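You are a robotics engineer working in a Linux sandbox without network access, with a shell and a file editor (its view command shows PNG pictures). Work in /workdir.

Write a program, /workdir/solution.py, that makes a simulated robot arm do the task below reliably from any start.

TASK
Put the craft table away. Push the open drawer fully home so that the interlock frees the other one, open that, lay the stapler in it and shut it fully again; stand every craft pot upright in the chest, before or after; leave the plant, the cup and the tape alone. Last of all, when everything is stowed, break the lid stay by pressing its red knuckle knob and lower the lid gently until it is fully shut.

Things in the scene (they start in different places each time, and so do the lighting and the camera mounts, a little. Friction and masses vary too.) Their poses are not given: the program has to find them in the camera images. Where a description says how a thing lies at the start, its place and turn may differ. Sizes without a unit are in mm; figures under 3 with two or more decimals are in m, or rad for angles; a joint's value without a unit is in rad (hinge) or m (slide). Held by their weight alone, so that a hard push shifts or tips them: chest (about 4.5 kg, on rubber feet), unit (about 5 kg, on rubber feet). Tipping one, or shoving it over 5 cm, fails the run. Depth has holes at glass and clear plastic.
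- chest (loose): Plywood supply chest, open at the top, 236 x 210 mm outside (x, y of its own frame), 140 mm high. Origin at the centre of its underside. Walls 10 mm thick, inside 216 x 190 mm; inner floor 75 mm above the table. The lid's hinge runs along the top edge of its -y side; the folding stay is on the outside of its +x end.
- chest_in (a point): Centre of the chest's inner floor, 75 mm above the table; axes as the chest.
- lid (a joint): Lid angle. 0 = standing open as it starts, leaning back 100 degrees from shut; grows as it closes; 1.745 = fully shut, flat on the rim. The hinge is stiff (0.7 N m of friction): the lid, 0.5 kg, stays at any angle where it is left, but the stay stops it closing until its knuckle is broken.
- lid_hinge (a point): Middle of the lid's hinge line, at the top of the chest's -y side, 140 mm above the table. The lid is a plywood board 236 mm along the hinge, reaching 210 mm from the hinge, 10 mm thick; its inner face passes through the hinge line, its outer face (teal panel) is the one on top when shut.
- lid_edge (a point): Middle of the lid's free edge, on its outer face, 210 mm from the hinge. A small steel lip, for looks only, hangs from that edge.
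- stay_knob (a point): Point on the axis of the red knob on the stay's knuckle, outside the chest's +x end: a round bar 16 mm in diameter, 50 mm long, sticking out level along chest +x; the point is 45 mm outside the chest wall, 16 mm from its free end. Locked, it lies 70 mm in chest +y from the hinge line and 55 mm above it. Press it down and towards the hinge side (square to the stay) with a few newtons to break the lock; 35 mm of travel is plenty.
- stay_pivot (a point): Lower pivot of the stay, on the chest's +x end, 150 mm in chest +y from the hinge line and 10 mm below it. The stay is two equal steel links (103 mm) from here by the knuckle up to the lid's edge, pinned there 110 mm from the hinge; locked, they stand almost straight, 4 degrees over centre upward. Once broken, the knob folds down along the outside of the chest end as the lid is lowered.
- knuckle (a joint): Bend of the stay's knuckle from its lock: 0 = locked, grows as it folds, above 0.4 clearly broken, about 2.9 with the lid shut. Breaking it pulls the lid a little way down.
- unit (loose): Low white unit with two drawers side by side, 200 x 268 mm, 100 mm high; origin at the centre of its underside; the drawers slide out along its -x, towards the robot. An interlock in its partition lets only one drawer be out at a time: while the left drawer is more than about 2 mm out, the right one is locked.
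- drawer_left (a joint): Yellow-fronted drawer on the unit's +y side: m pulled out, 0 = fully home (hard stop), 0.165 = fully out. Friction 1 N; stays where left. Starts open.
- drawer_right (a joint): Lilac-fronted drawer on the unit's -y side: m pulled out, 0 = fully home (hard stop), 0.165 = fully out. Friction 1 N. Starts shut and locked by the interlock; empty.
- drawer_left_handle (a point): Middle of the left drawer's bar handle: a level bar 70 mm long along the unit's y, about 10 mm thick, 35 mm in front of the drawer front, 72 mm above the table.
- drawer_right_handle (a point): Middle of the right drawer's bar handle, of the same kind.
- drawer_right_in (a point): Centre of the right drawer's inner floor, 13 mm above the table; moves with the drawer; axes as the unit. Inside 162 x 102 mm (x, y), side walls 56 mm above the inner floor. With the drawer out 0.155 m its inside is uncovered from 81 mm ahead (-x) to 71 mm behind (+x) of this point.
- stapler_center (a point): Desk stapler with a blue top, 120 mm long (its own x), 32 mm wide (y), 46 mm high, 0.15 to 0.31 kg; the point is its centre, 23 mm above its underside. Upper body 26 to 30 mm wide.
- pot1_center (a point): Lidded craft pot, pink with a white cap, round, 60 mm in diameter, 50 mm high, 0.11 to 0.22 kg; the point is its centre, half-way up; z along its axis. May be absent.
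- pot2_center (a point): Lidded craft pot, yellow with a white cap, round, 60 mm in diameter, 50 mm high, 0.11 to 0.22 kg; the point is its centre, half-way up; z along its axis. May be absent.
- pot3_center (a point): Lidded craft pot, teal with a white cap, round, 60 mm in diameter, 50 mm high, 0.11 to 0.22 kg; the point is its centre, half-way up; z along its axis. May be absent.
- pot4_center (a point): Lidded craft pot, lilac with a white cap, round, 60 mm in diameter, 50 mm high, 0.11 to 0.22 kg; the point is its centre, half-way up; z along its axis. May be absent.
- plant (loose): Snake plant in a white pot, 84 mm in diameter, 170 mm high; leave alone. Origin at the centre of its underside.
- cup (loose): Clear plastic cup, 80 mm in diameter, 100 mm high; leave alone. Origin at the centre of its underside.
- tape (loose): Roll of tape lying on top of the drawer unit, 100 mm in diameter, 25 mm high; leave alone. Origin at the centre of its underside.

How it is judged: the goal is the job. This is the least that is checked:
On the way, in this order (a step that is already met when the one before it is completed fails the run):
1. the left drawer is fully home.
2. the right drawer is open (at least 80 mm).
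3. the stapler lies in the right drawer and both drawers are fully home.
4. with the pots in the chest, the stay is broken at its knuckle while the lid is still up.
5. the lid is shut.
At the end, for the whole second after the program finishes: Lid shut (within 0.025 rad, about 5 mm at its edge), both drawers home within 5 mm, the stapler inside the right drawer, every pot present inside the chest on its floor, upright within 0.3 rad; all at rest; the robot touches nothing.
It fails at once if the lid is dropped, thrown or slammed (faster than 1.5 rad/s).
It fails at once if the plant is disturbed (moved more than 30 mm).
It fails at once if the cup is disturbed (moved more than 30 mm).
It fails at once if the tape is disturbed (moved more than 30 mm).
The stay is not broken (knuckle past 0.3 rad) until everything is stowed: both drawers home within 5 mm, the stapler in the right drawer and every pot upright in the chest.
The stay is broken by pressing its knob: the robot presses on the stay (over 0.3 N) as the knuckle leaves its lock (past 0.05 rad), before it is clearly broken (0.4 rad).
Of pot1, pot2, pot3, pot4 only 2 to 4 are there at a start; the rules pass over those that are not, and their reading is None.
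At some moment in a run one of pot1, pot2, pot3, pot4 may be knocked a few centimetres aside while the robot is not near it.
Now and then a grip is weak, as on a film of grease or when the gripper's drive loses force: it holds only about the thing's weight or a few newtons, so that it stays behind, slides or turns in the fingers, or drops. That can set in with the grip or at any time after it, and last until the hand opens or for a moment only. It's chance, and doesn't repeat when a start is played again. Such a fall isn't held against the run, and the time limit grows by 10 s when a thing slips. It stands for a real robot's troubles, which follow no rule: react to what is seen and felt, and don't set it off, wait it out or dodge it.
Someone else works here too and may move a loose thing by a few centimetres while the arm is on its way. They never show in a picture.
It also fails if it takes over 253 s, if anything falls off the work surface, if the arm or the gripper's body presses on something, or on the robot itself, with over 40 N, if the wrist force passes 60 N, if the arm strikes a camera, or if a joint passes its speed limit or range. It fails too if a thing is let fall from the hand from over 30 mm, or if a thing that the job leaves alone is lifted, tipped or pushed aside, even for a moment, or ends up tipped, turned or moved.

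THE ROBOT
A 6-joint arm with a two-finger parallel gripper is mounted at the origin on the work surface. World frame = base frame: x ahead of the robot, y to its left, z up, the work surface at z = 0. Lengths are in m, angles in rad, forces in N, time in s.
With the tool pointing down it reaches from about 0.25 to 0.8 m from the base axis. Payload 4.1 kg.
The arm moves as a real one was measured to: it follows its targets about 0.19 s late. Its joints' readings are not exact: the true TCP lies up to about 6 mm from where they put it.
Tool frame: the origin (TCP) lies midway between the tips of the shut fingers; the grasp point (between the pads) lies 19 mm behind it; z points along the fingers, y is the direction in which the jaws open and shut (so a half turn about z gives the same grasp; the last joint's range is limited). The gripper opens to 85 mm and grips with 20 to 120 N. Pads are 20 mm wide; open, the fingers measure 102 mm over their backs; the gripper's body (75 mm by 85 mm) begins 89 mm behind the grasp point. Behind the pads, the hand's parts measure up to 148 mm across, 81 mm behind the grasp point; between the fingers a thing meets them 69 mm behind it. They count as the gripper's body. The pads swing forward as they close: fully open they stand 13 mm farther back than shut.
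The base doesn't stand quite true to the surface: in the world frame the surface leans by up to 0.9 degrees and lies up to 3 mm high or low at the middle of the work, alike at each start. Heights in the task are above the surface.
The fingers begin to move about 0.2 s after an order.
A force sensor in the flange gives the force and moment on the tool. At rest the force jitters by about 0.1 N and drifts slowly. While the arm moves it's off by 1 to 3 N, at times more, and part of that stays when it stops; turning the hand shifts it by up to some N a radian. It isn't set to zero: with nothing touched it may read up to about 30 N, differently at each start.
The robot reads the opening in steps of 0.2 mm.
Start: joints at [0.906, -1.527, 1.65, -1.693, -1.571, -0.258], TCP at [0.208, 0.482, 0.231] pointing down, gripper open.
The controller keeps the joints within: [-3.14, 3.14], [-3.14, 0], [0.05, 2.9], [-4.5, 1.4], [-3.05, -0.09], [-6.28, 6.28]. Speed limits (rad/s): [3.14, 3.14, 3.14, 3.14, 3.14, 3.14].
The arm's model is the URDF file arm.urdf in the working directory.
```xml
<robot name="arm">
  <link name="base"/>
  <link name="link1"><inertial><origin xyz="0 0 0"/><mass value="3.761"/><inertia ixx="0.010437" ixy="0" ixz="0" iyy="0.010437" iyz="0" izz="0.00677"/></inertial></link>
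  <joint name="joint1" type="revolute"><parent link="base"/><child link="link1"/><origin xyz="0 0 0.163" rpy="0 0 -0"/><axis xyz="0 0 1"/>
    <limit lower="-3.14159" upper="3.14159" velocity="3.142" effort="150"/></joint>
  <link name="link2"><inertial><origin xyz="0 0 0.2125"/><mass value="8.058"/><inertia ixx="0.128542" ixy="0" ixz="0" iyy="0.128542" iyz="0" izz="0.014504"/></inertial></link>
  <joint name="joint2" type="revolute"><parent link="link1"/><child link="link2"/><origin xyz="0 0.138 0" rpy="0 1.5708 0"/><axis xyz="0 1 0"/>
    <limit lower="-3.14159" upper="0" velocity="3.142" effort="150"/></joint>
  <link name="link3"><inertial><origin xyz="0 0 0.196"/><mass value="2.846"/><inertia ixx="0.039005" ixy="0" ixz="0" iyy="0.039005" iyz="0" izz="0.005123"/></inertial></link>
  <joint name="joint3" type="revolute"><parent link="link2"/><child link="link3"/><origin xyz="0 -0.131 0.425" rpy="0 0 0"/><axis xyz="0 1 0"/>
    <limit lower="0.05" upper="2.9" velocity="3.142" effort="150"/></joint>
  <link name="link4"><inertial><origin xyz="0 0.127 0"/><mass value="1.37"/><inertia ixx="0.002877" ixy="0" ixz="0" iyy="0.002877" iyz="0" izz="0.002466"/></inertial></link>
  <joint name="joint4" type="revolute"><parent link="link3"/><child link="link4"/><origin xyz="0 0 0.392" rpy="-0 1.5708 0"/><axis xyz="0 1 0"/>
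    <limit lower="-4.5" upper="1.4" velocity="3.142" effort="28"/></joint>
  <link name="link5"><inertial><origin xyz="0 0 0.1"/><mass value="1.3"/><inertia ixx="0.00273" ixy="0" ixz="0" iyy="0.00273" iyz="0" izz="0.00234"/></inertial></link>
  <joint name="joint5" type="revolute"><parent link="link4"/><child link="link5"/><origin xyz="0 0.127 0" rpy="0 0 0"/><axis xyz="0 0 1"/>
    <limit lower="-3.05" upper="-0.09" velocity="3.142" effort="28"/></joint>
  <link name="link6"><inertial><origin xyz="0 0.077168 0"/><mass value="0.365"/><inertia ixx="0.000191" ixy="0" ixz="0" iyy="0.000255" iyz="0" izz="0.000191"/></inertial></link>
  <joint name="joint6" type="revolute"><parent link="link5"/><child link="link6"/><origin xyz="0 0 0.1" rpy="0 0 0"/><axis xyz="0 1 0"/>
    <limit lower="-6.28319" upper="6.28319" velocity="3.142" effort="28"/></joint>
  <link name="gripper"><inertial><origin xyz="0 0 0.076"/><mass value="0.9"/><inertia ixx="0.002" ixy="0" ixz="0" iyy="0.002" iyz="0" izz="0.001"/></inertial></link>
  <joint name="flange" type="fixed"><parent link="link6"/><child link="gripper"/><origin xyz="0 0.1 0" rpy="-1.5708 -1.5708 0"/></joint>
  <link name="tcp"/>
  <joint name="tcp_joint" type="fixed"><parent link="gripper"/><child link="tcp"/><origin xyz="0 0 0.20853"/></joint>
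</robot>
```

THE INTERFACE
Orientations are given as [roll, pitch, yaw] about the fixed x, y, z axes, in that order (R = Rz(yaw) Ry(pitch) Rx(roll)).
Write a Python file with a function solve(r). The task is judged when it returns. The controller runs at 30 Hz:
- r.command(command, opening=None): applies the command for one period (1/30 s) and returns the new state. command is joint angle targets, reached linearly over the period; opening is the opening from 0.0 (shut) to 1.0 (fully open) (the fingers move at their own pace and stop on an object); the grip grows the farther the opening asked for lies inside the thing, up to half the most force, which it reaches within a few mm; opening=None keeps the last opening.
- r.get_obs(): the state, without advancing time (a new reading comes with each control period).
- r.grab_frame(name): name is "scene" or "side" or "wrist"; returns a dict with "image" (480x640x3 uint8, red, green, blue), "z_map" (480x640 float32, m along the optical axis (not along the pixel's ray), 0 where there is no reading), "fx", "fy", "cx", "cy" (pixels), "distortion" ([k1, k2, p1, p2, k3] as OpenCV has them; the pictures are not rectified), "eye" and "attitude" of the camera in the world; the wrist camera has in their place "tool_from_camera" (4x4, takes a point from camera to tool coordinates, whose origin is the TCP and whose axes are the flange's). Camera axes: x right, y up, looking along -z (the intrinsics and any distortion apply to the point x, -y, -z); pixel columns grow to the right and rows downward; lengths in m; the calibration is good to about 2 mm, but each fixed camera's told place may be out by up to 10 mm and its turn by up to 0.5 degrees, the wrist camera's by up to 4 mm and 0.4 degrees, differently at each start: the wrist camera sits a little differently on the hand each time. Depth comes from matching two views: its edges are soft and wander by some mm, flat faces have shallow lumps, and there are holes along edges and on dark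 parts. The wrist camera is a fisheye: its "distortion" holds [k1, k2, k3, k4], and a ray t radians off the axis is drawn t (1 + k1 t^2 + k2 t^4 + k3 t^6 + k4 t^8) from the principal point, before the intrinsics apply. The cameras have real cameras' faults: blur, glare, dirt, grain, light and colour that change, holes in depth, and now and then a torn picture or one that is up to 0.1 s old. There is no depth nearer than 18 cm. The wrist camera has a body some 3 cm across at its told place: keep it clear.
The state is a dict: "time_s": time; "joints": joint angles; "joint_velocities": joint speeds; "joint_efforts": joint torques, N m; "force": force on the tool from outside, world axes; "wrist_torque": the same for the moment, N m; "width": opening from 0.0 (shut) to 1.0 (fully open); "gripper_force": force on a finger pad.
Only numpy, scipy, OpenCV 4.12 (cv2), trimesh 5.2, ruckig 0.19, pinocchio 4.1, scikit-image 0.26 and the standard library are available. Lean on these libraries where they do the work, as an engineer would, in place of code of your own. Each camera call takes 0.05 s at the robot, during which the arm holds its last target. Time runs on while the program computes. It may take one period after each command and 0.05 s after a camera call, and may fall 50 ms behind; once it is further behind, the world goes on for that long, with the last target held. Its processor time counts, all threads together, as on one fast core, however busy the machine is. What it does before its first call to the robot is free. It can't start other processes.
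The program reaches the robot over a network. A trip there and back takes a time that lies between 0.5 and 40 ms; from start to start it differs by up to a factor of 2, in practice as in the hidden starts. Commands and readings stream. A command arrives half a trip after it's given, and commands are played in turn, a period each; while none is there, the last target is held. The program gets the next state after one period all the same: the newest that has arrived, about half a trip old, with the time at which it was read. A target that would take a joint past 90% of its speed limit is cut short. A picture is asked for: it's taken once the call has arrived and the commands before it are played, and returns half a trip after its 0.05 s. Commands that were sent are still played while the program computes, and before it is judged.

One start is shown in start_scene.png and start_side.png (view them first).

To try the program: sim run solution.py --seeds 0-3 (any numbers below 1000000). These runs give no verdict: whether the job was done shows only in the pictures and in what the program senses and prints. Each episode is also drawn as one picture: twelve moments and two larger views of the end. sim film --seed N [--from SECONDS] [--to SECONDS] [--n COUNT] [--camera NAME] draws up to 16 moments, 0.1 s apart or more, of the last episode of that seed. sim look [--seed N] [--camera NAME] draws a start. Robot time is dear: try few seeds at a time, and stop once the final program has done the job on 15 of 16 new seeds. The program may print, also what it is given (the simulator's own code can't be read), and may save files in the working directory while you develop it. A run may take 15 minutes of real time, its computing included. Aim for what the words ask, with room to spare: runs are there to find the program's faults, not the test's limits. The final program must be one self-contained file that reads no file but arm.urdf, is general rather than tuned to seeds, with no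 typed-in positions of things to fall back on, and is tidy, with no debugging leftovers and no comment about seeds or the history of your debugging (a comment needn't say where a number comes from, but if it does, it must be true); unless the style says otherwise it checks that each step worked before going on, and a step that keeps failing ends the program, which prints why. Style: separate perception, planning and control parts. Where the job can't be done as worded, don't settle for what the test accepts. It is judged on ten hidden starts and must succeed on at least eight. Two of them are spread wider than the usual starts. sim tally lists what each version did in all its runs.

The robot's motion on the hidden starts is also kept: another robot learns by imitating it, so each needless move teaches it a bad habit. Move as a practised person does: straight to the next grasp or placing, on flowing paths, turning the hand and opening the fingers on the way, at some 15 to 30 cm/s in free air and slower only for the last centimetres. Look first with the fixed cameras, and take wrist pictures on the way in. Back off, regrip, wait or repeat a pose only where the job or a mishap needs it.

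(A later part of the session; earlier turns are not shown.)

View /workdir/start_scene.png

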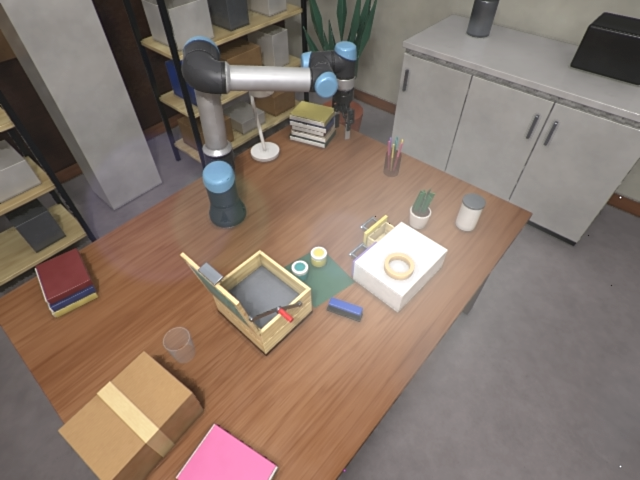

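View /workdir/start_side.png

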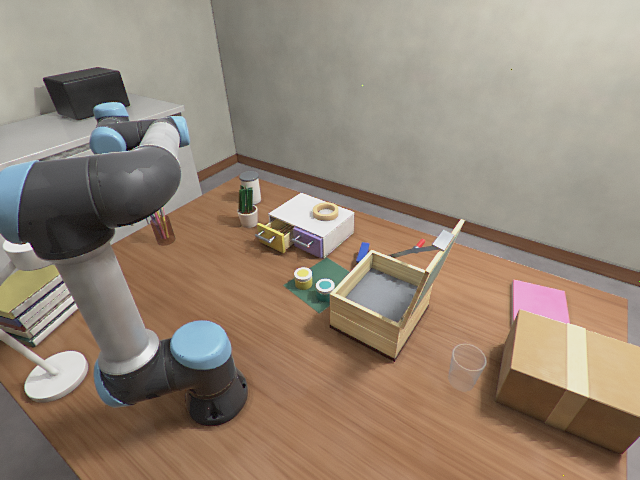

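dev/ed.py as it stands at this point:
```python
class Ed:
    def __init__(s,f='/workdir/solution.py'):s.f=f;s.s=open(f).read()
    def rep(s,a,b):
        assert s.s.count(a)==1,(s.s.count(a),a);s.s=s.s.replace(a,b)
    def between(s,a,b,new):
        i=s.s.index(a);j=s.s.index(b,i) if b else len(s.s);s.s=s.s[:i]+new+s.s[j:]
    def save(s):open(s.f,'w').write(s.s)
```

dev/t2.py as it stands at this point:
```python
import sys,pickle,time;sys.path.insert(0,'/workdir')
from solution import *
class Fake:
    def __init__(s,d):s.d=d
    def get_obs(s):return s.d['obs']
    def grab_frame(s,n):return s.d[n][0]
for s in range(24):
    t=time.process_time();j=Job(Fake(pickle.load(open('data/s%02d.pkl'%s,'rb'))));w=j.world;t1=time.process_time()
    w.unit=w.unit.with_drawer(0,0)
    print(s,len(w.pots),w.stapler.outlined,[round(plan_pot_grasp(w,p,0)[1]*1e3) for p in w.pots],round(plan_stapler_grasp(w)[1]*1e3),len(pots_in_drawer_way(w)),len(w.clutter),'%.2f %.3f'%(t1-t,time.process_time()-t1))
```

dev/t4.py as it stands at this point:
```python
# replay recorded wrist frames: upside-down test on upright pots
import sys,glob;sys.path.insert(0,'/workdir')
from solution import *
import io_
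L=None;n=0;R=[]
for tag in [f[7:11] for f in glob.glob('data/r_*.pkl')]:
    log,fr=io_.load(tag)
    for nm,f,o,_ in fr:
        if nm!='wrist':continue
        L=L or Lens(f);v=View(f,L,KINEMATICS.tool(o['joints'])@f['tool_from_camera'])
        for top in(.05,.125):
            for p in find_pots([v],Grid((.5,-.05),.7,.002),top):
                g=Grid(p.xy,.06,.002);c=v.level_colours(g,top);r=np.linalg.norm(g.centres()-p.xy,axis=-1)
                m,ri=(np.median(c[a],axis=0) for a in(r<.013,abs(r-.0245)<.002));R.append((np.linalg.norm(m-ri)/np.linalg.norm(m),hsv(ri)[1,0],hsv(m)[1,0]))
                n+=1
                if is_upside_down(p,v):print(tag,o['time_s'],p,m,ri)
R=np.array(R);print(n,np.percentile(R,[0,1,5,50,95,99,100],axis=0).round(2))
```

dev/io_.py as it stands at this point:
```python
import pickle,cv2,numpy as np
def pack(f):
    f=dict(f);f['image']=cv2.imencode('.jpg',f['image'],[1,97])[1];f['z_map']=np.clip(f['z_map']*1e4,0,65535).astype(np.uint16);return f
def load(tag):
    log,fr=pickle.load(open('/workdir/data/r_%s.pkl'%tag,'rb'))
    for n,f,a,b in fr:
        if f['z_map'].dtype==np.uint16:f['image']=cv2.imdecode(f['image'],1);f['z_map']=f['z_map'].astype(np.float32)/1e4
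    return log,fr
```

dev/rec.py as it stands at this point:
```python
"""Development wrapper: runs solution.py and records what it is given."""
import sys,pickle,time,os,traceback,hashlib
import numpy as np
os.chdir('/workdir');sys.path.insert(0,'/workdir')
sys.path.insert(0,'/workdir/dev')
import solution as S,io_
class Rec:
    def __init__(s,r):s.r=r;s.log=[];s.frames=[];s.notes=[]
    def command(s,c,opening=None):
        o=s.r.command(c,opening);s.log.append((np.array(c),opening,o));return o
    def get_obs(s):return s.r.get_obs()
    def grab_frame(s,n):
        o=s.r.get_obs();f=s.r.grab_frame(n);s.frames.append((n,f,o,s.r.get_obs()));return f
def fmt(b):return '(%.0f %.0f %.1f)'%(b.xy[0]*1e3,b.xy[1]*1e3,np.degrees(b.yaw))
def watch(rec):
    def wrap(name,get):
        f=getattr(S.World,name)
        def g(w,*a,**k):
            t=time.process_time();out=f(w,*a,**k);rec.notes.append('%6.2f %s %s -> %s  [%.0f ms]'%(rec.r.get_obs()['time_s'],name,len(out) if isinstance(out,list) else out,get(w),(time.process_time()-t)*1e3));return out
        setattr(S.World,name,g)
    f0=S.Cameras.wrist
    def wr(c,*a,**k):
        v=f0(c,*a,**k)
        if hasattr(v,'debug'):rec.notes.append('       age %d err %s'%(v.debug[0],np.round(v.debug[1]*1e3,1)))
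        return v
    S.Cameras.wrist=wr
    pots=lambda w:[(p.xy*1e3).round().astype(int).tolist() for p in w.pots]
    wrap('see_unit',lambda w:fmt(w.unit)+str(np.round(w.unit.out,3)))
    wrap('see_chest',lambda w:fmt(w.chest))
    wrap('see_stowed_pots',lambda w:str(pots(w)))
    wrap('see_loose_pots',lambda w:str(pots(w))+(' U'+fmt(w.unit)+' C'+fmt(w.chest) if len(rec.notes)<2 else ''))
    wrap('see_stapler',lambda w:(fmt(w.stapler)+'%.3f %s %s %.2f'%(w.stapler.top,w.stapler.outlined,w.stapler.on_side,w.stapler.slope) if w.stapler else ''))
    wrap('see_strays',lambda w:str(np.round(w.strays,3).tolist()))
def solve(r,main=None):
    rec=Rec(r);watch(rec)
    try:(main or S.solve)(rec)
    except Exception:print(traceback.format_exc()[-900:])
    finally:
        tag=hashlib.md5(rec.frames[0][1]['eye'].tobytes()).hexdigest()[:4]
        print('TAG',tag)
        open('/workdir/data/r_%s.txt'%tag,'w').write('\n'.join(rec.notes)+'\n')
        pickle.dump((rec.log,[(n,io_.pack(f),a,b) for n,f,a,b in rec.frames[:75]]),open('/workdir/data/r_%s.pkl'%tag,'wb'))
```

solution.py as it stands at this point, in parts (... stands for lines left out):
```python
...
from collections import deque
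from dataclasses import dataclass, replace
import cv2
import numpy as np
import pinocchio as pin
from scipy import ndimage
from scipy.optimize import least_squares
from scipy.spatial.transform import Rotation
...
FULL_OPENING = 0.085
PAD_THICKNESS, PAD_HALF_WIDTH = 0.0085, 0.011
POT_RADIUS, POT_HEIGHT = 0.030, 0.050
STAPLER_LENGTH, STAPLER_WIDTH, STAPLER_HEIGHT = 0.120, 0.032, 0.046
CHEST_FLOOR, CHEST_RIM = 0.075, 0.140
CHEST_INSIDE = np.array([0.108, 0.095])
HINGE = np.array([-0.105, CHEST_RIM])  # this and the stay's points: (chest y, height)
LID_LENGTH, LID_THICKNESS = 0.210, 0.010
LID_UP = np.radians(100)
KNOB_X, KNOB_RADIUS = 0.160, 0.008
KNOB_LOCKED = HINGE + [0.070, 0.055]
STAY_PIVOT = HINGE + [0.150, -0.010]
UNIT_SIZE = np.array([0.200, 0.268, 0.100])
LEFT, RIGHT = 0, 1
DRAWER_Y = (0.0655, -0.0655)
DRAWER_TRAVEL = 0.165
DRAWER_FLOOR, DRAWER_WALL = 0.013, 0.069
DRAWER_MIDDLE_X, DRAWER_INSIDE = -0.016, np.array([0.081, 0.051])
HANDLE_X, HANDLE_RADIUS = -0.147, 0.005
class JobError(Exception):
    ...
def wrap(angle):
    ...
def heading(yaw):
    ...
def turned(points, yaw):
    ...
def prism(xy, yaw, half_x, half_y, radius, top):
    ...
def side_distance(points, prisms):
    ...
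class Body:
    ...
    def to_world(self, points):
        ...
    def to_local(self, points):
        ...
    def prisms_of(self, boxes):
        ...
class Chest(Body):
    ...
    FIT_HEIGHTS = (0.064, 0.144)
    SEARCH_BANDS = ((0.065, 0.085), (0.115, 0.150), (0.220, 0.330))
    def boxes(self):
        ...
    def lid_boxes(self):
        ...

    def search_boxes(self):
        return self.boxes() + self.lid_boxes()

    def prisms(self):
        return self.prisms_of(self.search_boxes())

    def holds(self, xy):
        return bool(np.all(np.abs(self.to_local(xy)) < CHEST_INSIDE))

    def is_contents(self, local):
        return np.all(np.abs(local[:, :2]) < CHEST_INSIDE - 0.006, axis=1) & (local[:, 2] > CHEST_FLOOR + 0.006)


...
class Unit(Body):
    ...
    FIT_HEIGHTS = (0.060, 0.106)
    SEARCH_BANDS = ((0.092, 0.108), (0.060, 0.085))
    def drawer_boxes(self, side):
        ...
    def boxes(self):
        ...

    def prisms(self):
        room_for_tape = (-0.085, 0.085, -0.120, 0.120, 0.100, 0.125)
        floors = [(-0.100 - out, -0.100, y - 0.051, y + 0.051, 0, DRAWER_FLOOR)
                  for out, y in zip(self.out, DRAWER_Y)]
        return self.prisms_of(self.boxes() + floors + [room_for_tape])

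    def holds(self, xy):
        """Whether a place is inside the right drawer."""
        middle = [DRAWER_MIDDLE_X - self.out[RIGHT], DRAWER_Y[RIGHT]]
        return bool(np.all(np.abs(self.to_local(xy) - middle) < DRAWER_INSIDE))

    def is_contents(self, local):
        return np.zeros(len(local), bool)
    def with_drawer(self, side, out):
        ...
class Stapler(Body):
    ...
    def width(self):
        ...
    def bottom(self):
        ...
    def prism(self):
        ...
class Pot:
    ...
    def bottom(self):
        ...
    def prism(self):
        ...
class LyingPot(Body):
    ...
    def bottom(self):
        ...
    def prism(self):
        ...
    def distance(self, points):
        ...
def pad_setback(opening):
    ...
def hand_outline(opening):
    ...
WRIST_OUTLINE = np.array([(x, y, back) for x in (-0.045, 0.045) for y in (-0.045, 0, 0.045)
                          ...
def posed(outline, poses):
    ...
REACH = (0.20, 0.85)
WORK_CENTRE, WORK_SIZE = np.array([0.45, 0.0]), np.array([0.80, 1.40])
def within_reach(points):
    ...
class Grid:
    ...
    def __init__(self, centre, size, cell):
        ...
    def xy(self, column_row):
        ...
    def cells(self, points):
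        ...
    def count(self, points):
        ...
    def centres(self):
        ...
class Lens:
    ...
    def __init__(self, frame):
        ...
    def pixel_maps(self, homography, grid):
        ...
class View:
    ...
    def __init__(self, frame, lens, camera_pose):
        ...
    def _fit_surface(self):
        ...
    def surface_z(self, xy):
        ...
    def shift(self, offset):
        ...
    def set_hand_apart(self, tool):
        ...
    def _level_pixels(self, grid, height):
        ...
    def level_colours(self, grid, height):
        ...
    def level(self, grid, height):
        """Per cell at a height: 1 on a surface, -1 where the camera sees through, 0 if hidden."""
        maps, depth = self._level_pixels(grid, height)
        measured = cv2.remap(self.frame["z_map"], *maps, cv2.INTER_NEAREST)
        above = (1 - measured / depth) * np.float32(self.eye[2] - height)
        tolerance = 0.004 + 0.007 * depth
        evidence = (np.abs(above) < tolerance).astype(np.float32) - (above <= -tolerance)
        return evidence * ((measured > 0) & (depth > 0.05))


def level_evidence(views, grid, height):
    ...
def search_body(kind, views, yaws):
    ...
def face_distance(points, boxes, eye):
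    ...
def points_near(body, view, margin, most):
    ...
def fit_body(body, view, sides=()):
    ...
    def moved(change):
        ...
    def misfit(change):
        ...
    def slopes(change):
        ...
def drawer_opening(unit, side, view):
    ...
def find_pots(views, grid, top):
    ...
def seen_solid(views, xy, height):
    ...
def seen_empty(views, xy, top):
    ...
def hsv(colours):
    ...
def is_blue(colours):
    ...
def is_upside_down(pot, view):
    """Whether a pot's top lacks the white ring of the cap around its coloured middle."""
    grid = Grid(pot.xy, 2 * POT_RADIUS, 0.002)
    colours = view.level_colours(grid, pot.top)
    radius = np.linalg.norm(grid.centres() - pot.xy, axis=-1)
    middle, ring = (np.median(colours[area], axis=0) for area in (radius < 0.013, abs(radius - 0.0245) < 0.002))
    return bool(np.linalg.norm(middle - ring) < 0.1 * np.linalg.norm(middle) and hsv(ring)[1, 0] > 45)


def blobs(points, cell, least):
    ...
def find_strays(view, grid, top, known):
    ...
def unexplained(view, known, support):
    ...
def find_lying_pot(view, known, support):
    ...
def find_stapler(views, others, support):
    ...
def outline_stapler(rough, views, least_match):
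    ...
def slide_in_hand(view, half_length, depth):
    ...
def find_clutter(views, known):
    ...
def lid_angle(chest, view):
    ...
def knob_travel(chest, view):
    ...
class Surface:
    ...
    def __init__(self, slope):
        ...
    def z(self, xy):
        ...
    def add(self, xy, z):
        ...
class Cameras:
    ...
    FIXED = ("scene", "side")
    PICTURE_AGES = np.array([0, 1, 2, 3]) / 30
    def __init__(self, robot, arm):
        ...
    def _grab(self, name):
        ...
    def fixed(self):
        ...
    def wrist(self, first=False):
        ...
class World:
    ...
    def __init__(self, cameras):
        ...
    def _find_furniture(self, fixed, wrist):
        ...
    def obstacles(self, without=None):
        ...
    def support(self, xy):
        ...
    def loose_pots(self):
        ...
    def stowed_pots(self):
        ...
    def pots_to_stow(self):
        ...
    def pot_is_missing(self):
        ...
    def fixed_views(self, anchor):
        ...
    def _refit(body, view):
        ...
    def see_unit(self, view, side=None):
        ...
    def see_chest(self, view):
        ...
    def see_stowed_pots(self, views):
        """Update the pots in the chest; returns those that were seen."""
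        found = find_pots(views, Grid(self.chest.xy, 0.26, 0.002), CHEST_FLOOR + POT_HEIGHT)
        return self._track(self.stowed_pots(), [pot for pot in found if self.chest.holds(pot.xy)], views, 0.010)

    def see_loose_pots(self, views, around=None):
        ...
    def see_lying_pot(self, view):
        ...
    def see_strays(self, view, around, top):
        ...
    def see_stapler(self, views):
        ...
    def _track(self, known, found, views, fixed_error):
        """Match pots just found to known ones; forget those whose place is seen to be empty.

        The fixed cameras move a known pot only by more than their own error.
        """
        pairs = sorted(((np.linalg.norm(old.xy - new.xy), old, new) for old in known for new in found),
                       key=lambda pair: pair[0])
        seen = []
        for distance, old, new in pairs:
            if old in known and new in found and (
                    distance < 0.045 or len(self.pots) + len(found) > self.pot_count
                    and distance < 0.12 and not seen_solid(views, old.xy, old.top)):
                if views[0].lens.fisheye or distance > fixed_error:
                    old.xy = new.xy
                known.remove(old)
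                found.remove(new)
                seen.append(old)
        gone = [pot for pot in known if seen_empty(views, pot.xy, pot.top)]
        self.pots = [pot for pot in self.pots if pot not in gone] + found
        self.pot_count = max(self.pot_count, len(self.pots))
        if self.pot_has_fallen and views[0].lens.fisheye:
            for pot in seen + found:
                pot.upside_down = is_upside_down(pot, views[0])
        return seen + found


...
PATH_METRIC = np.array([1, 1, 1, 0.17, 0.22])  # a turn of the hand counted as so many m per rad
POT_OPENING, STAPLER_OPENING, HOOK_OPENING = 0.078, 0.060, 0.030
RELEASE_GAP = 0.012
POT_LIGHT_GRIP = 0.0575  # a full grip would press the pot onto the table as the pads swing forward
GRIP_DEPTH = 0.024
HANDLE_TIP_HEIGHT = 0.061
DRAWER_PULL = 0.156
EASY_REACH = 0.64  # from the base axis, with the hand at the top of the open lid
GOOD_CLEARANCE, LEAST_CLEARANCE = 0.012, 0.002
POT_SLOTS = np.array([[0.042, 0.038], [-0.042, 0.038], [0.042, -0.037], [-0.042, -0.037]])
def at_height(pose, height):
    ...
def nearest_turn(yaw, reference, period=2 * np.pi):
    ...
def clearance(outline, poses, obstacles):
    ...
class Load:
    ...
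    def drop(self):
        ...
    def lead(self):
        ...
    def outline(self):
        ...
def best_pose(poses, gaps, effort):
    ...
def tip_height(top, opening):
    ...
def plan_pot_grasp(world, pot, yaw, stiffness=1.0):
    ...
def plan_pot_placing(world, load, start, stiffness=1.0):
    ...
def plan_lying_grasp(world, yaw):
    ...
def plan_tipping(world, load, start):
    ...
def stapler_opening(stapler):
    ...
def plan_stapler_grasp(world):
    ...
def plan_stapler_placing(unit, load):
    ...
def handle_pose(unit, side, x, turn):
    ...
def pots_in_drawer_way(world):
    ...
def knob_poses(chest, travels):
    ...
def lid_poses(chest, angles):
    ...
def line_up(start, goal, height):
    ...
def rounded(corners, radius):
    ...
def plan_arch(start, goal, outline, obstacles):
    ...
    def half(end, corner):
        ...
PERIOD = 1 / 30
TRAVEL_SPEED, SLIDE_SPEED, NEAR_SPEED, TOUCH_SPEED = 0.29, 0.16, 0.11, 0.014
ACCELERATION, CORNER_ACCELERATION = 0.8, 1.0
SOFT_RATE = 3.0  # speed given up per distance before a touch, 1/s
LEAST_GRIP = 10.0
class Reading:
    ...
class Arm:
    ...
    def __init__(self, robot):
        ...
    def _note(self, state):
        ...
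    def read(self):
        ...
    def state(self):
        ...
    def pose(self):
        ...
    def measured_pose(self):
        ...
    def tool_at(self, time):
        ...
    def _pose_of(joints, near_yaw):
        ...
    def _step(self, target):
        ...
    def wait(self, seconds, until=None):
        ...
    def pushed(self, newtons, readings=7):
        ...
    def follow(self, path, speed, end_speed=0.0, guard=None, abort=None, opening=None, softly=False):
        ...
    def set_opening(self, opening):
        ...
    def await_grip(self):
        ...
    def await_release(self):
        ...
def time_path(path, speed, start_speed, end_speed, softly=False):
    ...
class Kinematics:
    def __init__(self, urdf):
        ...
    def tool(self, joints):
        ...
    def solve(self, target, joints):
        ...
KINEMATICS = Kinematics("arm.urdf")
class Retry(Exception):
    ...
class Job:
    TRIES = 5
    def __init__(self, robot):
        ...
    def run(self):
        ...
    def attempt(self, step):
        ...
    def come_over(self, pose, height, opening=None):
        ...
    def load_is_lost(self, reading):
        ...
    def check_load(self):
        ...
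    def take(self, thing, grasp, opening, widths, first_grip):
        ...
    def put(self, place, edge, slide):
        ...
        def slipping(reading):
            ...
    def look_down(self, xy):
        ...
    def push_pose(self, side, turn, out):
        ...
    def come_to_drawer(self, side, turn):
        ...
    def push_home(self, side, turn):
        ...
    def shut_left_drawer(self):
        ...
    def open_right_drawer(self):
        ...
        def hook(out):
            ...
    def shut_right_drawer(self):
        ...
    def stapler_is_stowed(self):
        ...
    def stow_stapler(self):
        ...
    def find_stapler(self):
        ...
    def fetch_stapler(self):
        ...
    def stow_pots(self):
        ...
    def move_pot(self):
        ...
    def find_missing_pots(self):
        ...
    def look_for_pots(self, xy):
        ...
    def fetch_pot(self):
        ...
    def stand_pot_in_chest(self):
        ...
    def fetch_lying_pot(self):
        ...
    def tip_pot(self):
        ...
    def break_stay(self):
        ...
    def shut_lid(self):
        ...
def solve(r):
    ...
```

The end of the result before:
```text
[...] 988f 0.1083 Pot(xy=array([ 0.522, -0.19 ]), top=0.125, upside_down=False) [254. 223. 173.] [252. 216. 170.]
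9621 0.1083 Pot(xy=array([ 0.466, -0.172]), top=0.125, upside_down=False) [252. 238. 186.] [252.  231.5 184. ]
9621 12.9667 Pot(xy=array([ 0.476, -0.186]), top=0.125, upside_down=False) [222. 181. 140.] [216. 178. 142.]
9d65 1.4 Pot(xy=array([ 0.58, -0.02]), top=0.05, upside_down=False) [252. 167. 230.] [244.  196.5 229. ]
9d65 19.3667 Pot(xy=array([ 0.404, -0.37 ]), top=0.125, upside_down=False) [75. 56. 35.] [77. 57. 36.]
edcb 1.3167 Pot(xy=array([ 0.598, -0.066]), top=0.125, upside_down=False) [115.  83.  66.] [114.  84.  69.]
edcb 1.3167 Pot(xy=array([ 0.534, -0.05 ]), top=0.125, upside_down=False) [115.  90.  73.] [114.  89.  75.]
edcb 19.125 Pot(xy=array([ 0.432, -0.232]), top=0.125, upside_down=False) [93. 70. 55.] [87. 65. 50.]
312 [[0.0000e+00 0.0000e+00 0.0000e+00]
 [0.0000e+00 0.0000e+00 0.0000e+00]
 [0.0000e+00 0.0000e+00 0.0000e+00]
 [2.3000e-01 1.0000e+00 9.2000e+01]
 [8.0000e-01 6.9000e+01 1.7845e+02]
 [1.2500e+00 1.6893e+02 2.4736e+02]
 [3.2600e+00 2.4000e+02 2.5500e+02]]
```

```bash
cd /workdir/dev; python - <<'E'
from ed import Ed
e=Ed()
e.rep('''        return evidence * ((measured > 0) & (depth > 0.05))''','''        x, y = grid.origin - self.eye[:2]
        aside = (x + grid.cell * np.arange(grid.columns)) ** 2 + (y + grid.cell * np.arange(grid.rows)[:, None]) ** 2
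        steep = aside < (1.7 * (self.eye[2] - height)) ** 2
        return evidence * ((measured > 0) & (depth > 0.05) & steep)''')
e.rep('''0 if hidden."""
        maps''','''0 if unknown.

        Cells seen at a shallow angle count as unknown, as walls would pass for level surfaces there.
        """
        maps''')
e.rep('''    def holds(self, xy):
        return bool(np.all(np.abs(self.to_local(xy)) < CHEST_INSIDE))''','''    def holds(self, xy, margin=0.0):
        return bool(np.all(np.abs(self.to_local(xy)) < CHEST_INSIDE - margin))''')
e.rep('''        return self._track(self.stowed_pots(), [pot for pot in found if self.chest.holds(pot.xy)], views, 0.010)''','''        found = [pot for pot in found if self.chest.holds(pot.xy, POT_RADIUS - 0.010)]
        return self._track(self.stowed_pots(), found, views, 0.010)''')
e.rep('''    return bool(np.linalg.norm(middle - ring) < 0.1 * np.linalg.norm(middle) and hsv(ring)[1, 0] > 45)''','''    middle_colour, ring_colour = hsv([middle, ring])[1]
    return bool(np.linalg.norm(middle - ring) < 0.12 * np.linalg.norm(middle)
                and ring_colour > max(45, 0.85 * middle_colour))''')
e.rep('''                pot.upside_down = is_upside_down(pot, views[0])''','''                if np.linalg.norm(pot.xy - views[0].eye[:2]) < 0.8 * (views[0].eye[2] - pot.top):
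                    pot.upside_down = is_upside_down(pot, views[0])''')
e.save()
e=Ed('rec.py');e.rep("    wrap('see_strays'","    wrap('see_lying_pot',lambda w:fmt(w.lying_pot)+'%.3f'%w.lying_pot.top if w.lying_pot else '')\n    wrap('see_strays'");e.rep("astype(int).tolist() for","astype(int).tolist()+['UD']*p.upside_down for");e.save()
E
cd ..; python dev/t2.py | awk '{printf "%s ",$2}'; python dev/t4.py; cat > dev/ex3.py <<'E'
import sys;sys.path.insert(0,'/workdir/dev')
import rec,numpy as np
S=rec.S
def main(r):
    j=S.Job(r);w=j.world;w.pot_has_fallen=True
    j.fetch_pot();j.tip_pot();print('lying?',w.lying_pot,j.arm.state.time)
    j.fetch_lying_pot();j.load.thing.yaw+=np.pi;j.tip_pot();print('upside down?',w.pots,w.lying_pot,j.arm.state.time)
    j.stow_pots();print(w.pots)
def solve(r):rec.solve(r,main)
E
sim run dev/ex3.py --seeds 10; grep -v 'age 0' data/r_0753.txt
```

```text
3 2 2 3 4 4 3 2 2 4 2 2 4 4 4 4 4 4 4 2 3 2 3 4 275 [[0.0000e+00 0.0000e+00 0.0000e+00]
 [0.0000e+00 0.0000e+00 0.0000e+00]
 [0.0000e+00 0.0000e+00 0.0000e+00]
 [2.4000e-01 1.0000e+00 9.1000e+01]
 [8.3000e-01 3.0900e+01 1.7730e+02]
 [1.3500e+00 5.9080e+01 2.5026e+02]
 [3.2600e+00 7.6000e+01 2.5500e+02]]
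seed 10: ran (55.03 s, 0.25 s of it while the program computed)
  peaks (forces smoothed over 0.04 s; joint_speed as a share of its limit): {'wrist_N': 27.28, 'joint_speed': 0.65}; upsets: ['pot1 knocked at 18.6 s']
  printed:
    DBG put -0.0004 slide 0.003
    lying? LyingPot(xy=array([0.38120362, 0.05823803]), yaw=np.float64(0.19697790943458135), top=0.06) 9.9167
    DBG put 0.0006 slide 0.003
    upside down? [Pot(xy=array([0.54397534, 0.11901708]), top=0.05, upside_down=False), Pot(xy=array([0.47797534, 0.05701708]), top=0.05, upside_down=True)] None 18.875
    DBG put -0.0022 slide 0.003
    DBG put -0.0027 slide 0.003
    DBG put 0.0058 slide 0.0039
    DBG put 0.006 slide 0.0043
    49.5 s, move_pot: the pot is not where it was
    50.5 s, move_pot: the pot is not where it was
    51.5 s, move_pot: the pot is not where it was
    52.5 s, move_pot: the pot is not where it was
    53.5 s, move_pot: the pot is not where it was
    Traceback (most recent call last):
      File "/workdir/dev/rec.py", line 37, in solve
        try:(main or S.solve)(rec)
            ~~~~~~~~~~~~~~~~~^^^^^
      File "/workdir/dev/ex3.py", line 8, in main
        j.stow_pots();print(w.pots)
        ~~~~~~~~~~~^^
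      File "/workdir/solution.py", line 1624, in stow_pots
        self.attempt(self.move_pot)
        ~~~~~~~~~~~~^^^^^^^^^^^^^^^
      File "/workdir/solution.py", line 1411, in attempt
        raise JobError(f"{reason} ({self.TRIES} tries)")
    solution.JobError: move_pot: the pot is not where it was (5 tries)
    
    TAG 0753
seed 10 drawn, picture: /workdir/pics/film_51_10.png
1 run
  0.30 see_loose_pots 2 -> [[438, 128], [546, 124]] U(616 335 5.1) C(490 -167 -7.1)  [16 ms]
  0.30 see_stapler True -> (685 70 156.6)0.047 True False 0.00  [15 ms]
  2.25 see_loose_pots 2 -> [[434, 116], [544, 116]]  [17 ms]
  2.25 see_strays None -> []  [2 ms]
  9.92 see_loose_pots 0 -> [[544, 116]]  [16 ms]
  9.92 see_stowed_pots 0 -> [[544, 116]]  [5 ms]
  9.92 see_lying_pot True -> (381 58 11.3)0.060  [25 ms]
 11.91 see_lying_pot True -> (375 64 11.1)0.060  [32 ms]
 18.88 see_loose_pots 2 -> [[544, 119], [478, 57, 'UD']]  [10 ms]
 18.88 see_stowed_pots 0 -> [[544, 119], [478, 57, 'UD']]  [2 ms]
 19.66 see_loose_pots 2 -> [[546, 117], [484, 53, 'UD']]  [15 ms]
 19.66 see_strays None -> []  [2 ms]
       age 1 err [-3.4  0.6  4.1  6.9]
 27.97 see_loose_pots 0 -> [[546, 117]]  [14 ms]
 27.97 see_stowed_pots 0 -> [[546, 117]]  [4 ms]
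 27.97 see_lying_pot True -> (383 55 189.3)0.060  [25 ms]
 28.68 see_lying_pot True -> (383 56 190.6)0.060  [13 ms]
 35.96 see_loose_pots 1 -> [[546, 117], [382, 51]]  [12 ms]
 35.96 see_stowed_pots 0 -> [[546, 117], [382, 51]]  [4 ms]
 36.51 see_loose_pots 1 -> [[546, 117], [380, 51]]  [16 ms]
 36.51 see_strays None -> []  [2 ms]
       age 2 err [-7.7 -3.2  0.7  3.9]
 39.39 see_chest True -> (492 -185 -7.3)  [16 ms]
 39.39 see_stowed_pots 0 -> [[546, 117]]  [3 ms]
 39.39 see_strays None -> []  [2 ms]
 40.96 see_loose_pots 1 -> [[546, 117], [455, -142]]  [13 ms]
 42.72 see_loose_pots 1 -> [[544, 113], [455, -142]]  [15 ms]
 42.72 see_strays None -> []  [3 ms]
 43.55 see_stowed_pots 1 -> [[544, 113], [455, -142]]  [5 ms]
 45.50 see_chest True -> (492 -184 -6.7)  [14 ms]
 45.50 see_stowed_pots 1 -> [[454, -144]]  [6 ms]
 45.50 see_strays None -> []  [2 ms]
 47.01 see_loose_pots 1 -> [[454, -144], [538, -151], [486, 312]]  [17 ms]
 49.49 see_loose_pots 0 -> [[454, -144], [538, -151], [486, 312]]  [10 ms]
 49.63 see_loose_pots 1 -> [[454, -144], [538, -151], [486, 312]]  [11 ms]
 50.48 see_loose_pots 0 -> [[454, -144], [538, -151], [486, 312]]  [10 ms]
 50.62 see_loose_pots 1 -> [[454, -144], [538, -151], [486, 312]]  [15 ms]
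 51.47 see_loose_pots 0 -> [[454, -144], [538, -151], [486, 312]]  [16 ms]
 51.61 see_loose_pots 1 -> [[454, -144], [538, -151], [486, 312]]  [15 ms]
 52.46 see_loose_pots 0 -> [[454, -144], [538, -151], [486, 312]]  [14 ms]
 52.60 see_loose_pots 0 -> [[454, -144], [538, -151], [486, 312]]  [14 ms]
 53.45 see_loose_pots 0 -> [[454, -144], [538, -151], [486, 312]]  [16 ms]
 53.58 see_loose_pots 1 -> [[454, -144], [538, -151], [486, 312]]  [16 ms]
```

```bash
cd /workdir; wc solution.py; cat > dev/t5.py <<'E'
import sys,pickle,glob;sys.path.insert(0,'/workdir')
from solution import *
import io_
class Fake:
    def __init__(s,d,k):s.d=d;s.k=k
    def get_obs(s):return s.d['obs']
    def grab_frame(s,n):return s.d[n][s.k]
R=[]
for s in range(24):
  for k in(0,1):
    j=Job(Fake(pickle.load(open('data/s%02d.pkl'%s,'rb')),k));w=j.world;V=j.cameras.fixed()
    solid=w.chest.prisms_of(w.chest.boxes())+w.unit.prisms()+w.clutter+[w.stapler.prism()]
    for p in find_pots(V,Grid(WORK_CENTRE,WORK_SIZE,.004),.05):
        g=Grid(p.xy,.08,.004);r=np.linalg.norm(g.centres()-p.xy,axis=-1);e=level_evidence(V,g,.05);up=level_evidence(V,Grid(p.xy,.04,.004),.072)
        ring=(r>.03)&(r<.039)
        R.append((s,side_distance(p.xy,solid).min(),np.mean(e[r<.027]>0),np.mean(e[ring]<0),np.mean(e[ring]>0),np.mean(up<0),np.mean(up>0)))
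R=np.array(R);np.set_printoptions(suppress=True,precision=3);print(R[R[:,1]<.025]);T=R[R[:,1]>=.025];print(len(T),T.min(0),T.max(0))
E
python dev/t5.py
```

View /workdir/pics/film_51_10.png

```text
 1772  9178 80919 solution.py
Traceback (most recent call last):
  File "/workdir/dev/t5.py", line 11, in <module>
    j=Job(Fake(pickle.load(open('data/s%02d.pkl'%s,'rb')),k));w=j.world;V=j.cameras.fixed()
  File "/workdir/solution.py", line 1387, in __init__
    self.world = World(self.cameras)
                 ~~~~~^^^^^^^^^^^^^^
  File "/workdir/solution.py", line 788, in __init__
    raise JobError("the stapler is not to be seen")
solution.JobError: the stapler is not to be seen
```

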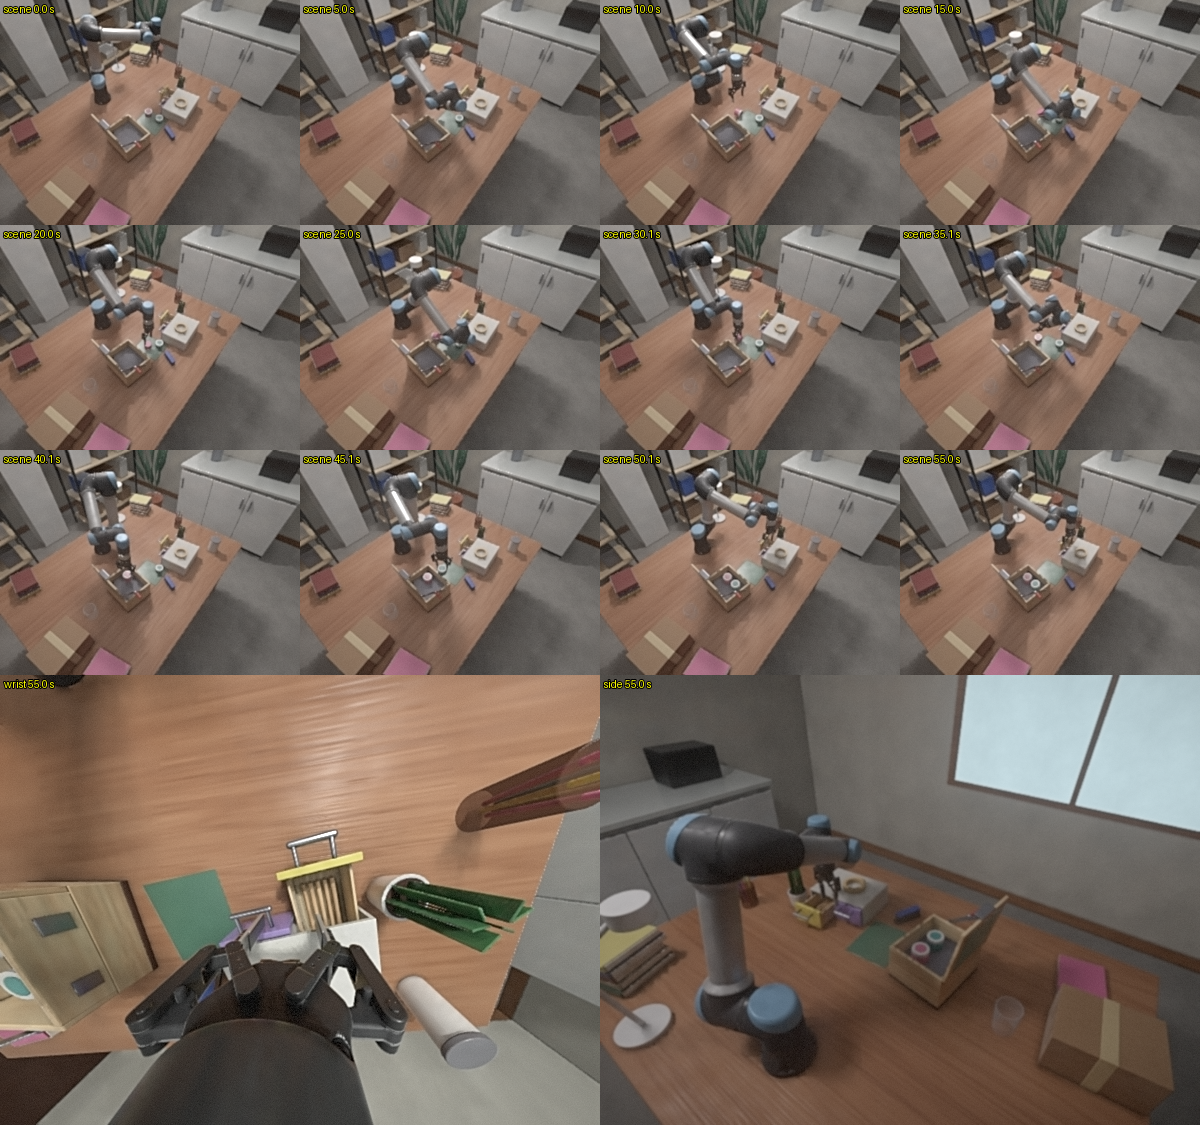

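```bash
cd /workdir; grep -E '^\s*(def|class) ' solution.py | sed 's/(.*//' | sort | uniq -d; cat > dev/t6.py <<'E'
import sys,pickle,glob;sys.path.insert(0,'/workdir')
from solution import *
import solution as S
class Fake:
    def __init__(s,d,k):s.d=d;s.k=k
    def get_obs(s):return s.d['obs']
    def grab_frame(s,n):return s.d[n][s.k]
b0=S.blobs
for s in range(24):
  for k in(0,1):
    f=Fake(pickle.load(open('data/s%02d.pkl'%s,'rb')),k);c=Cameras(f,Arm(f))
    try:w=World(c)
    except JobError as e:print(s,k,e)
    V=c.fixed();P=[v.points[is_blue(v.colours)] for v in V];P=[p[(p[:,2]>.012)&(p[:,2]<.19)] for p in P]
    b=blobs(np.vstack(P),.008,1)
    x=[x for x in b if x[:,0].mean()>.59 and abs(x[:,1].mean())<.2][0]
    print(s,k,len(x),np.sqrt(12*np.linalg.eigvalsh(np.cov(x[:,:2].T))).round(3),np.percentile(x[:,2],75).round(3),[(len(y),y.mean(0).round(2).tolist()) for y in b[:3] if y is not x])
E
python dev/t6.py
```

```text
    def __init__
    def bottom
    def boxes
    def holds
    def is_contents
    def prism
    def prisms
0 0 45 [0.031 0.13 ] 0.044 [(2, [0.71, 0.11, 0.04]), (2, [0.74, 0.11, 0.03])]
0 1 the stapler is not to be seen
0 1 19 [0.038 0.068] 0.041 [(4, [0.72, 0.08, 0.04]), (3, [0.74, 0.07, 0.04])]
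1 0 80 [0.038 0.099] 0.045 [(1, [0.72, 0.08, 0.02])]
1 1 93 [0.034 0.109] 0.045 [(1, [0.73, 0.09, 0.02])]
2 0 90 [0.032 0.105] 0.044 [(1, [0.78, -0.04, 0.03]), (1, [0.5, 0.24, 0.06])]
2 1 93 [0.034 0.11 ] 0.044 [(2, [0.69, -0.04, 0.02]), (1, [0.79, -0.03, 0.03])]
3 0 85 [0.027 0.113] 0.045 [(1, [0.63, 0.04, 0.02]), (1, [0.78, 0.06, 0.02])]
3 1 89 [0.033 0.107] 0.045 [(2, [0.55, 0.14, 0.02]), (1, [0.77, 0.08, 0.03])]
4 0 82 [0.028 0.114] 0.043 [(2, [0.68, -0.09, 0.03]), (1, [0.71, -0.12, 0.03])]
4 1 86 [0.034 0.121] 0.045 [(1, [0.63, -0.12, 0.03]), (1, [0.63, -0.08, 0.04])]
5 0 107 [0.028 0.11 ] 0.048 []
5 1 109 [0.03  0.112] 0.046 []
6 0 76 [0.035 0.111] 0.044 [(1, [0.53, 0.06, 0.03])]
6 1 69 [0.034 0.114] 0.042 [(1, [0.51, 0.06, 0.04]), (1, [0.65, 0.08, 0.02])]
7 0 84 [0.033 0.113] 0.044 [(2, [0.72, 0.13, 0.04]), (2, [0.72, 0.15, 0.02])]
7 1 91 [0.037 0.114] 0.044 [(1, [0.55, 0.27, 0.08])]
8 0 129 [0.038 0.118] 0.043 [(1, [0.71, -0.18, 0.01]), (1, [0.5, 0.12, 0.06])]
8 1 127 [0.036 0.116] 0.044 [(1, [0.71, -0.18, 0.02]), (1, [0.59, -0.11, 0.02])]
9 0 45 [0.032 0.115] 0.048 [(2, [0.51, 0.31, 0.06]), (1, [0.69, 0.03, 0.03])]
9 1 48 [0.027 0.108] 0.047 [(1, [0.71, -0.0, 0.04]), (1, [0.73, -0.0, 0.03])]
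10 0 92 [0.032 0.115] 0.046 [(2, [0.69, 0.1, 0.02])]
10 1 89 [0.031 0.11 ] 0.044 [(1, [0.7, 0.09, 0.03])]
11 0 113 [0.037 0.116] 0.045 [(1, [0.73, -0.08, 0.03])]
11 1 88 [0.041 0.114] 0.045 [(2, [0.74, -0.07, 0.02])]
12 0 79 [0.035 0.117] 0.044 [(2, [0.52, 0.23, 0.08]), (2, [0.53, 0.24, 0.09])]
12 1 80 [0.031 0.114] 0.046 [(3, [0.52, 0.24, 0.08]), (2, [0.72, 0.17, 0.03])]
13 0 59 [0.03  0.118] 0.042 [(1, [0.63, -0.03, 0.02]), (1, [0.76, 0.03, 0.02])]
13 1 80 [0.03  0.104] 0.045 [(1, [0.61, -0.04, 0.03]), (1, [0.76, 0.05, 0.02])]
14 0 77 [0.033 0.118] 0.048 [(1, [0.63, 0.15, 0.02]), (1, [0.49, 0.24, 0.1])]
14 1 72 [0.039 0.106] 0.043 [(1, [0.7, 0.14, 0.02]), (1, [0.5, 0.24, 0.09])]
15 0 100 [0.033 0.109] 0.042 [(1, [0.64, 0.03, 0.02]), (1, [0.61, 0.09, 0.02])]
15 1 98 [0.032 0.109] 0.044 [(1, [0.6, -0.01, 0.02]), (1, [0.63, 0.14, 0.09])]
16 0 81 [0.036 0.1  ] 0.044 [(1, [0.65, -0.01, 0.04])]
16 1 89 [0.036 0.104] 0.044 [(1, [0.76, 0.07, 0.02])]
17 0 42 [0.031 0.113] 0.043 [(4, [0.46, 0.13, 0.06]), (2, [0.74, -0.16, 0.03])]
17 1 57 [0.036 0.117] 0.043 [(1, [0.46, 0.13, 0.06]), (1, [0.46, 0.14, 0.07])]
18 0 104 [0.036 0.119] 0.043 [(2, [0.78, 0.03, 0.02]), (1, [0.76, 0.03, 0.02])]
18 1 112 [0.039 0.117] 0.043 [(2, [0.63, -0.02, 0.02]), (1, [0.78, 0.01, 0.02])]
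19 0 86 [0.034 0.121] 0.044 [(2, [0.7, 0.17, 0.02])]
19 1 86 [0.028 0.118] 0.044 [(3, [0.61, 0.1, 0.04]), (1, [0.63, 0.14, 0.02])]
20 0 114 [0.033 0.117] 0.044 [(2, [0.79, -0.12, 0.02]), (1, [0.63, -0.16, 0.06])]
20 1 117 [0.035 0.115] 0.045 []
21 0 80 [0.034 0.108] 0.044 [(1, [0.67, 0.14, 0.02]), (1, [0.55, 0.23, 0.09])]
21 1 78 [0.029 0.105] 0.045 [(1, [0.74, 0.1, 0.02]), (1, [0.4, 0.13, 0.03])]
22 0 116 [0.037 0.116] 0.044 [(2, [0.57, 0.29, 0.09]), (1, [0.57, 0.24, 0.09])]
22 1 115 [0.039 0.114] 0.045 [(1, [0.57, 0.24, 0.1]), (1, [0.57, 0.28, 0.1])]
23 0 99 [0.029 0.111] 0.045 [(4, [0.54, 0.17, 0.07]), (2, [0.56, 0.19, 0.09])]
23 1 104 [0.027 0.114] 0.049 [(3, [0.54, 0.17, 0.07]), (2, [0.61, -0.02, 0.03])]
```

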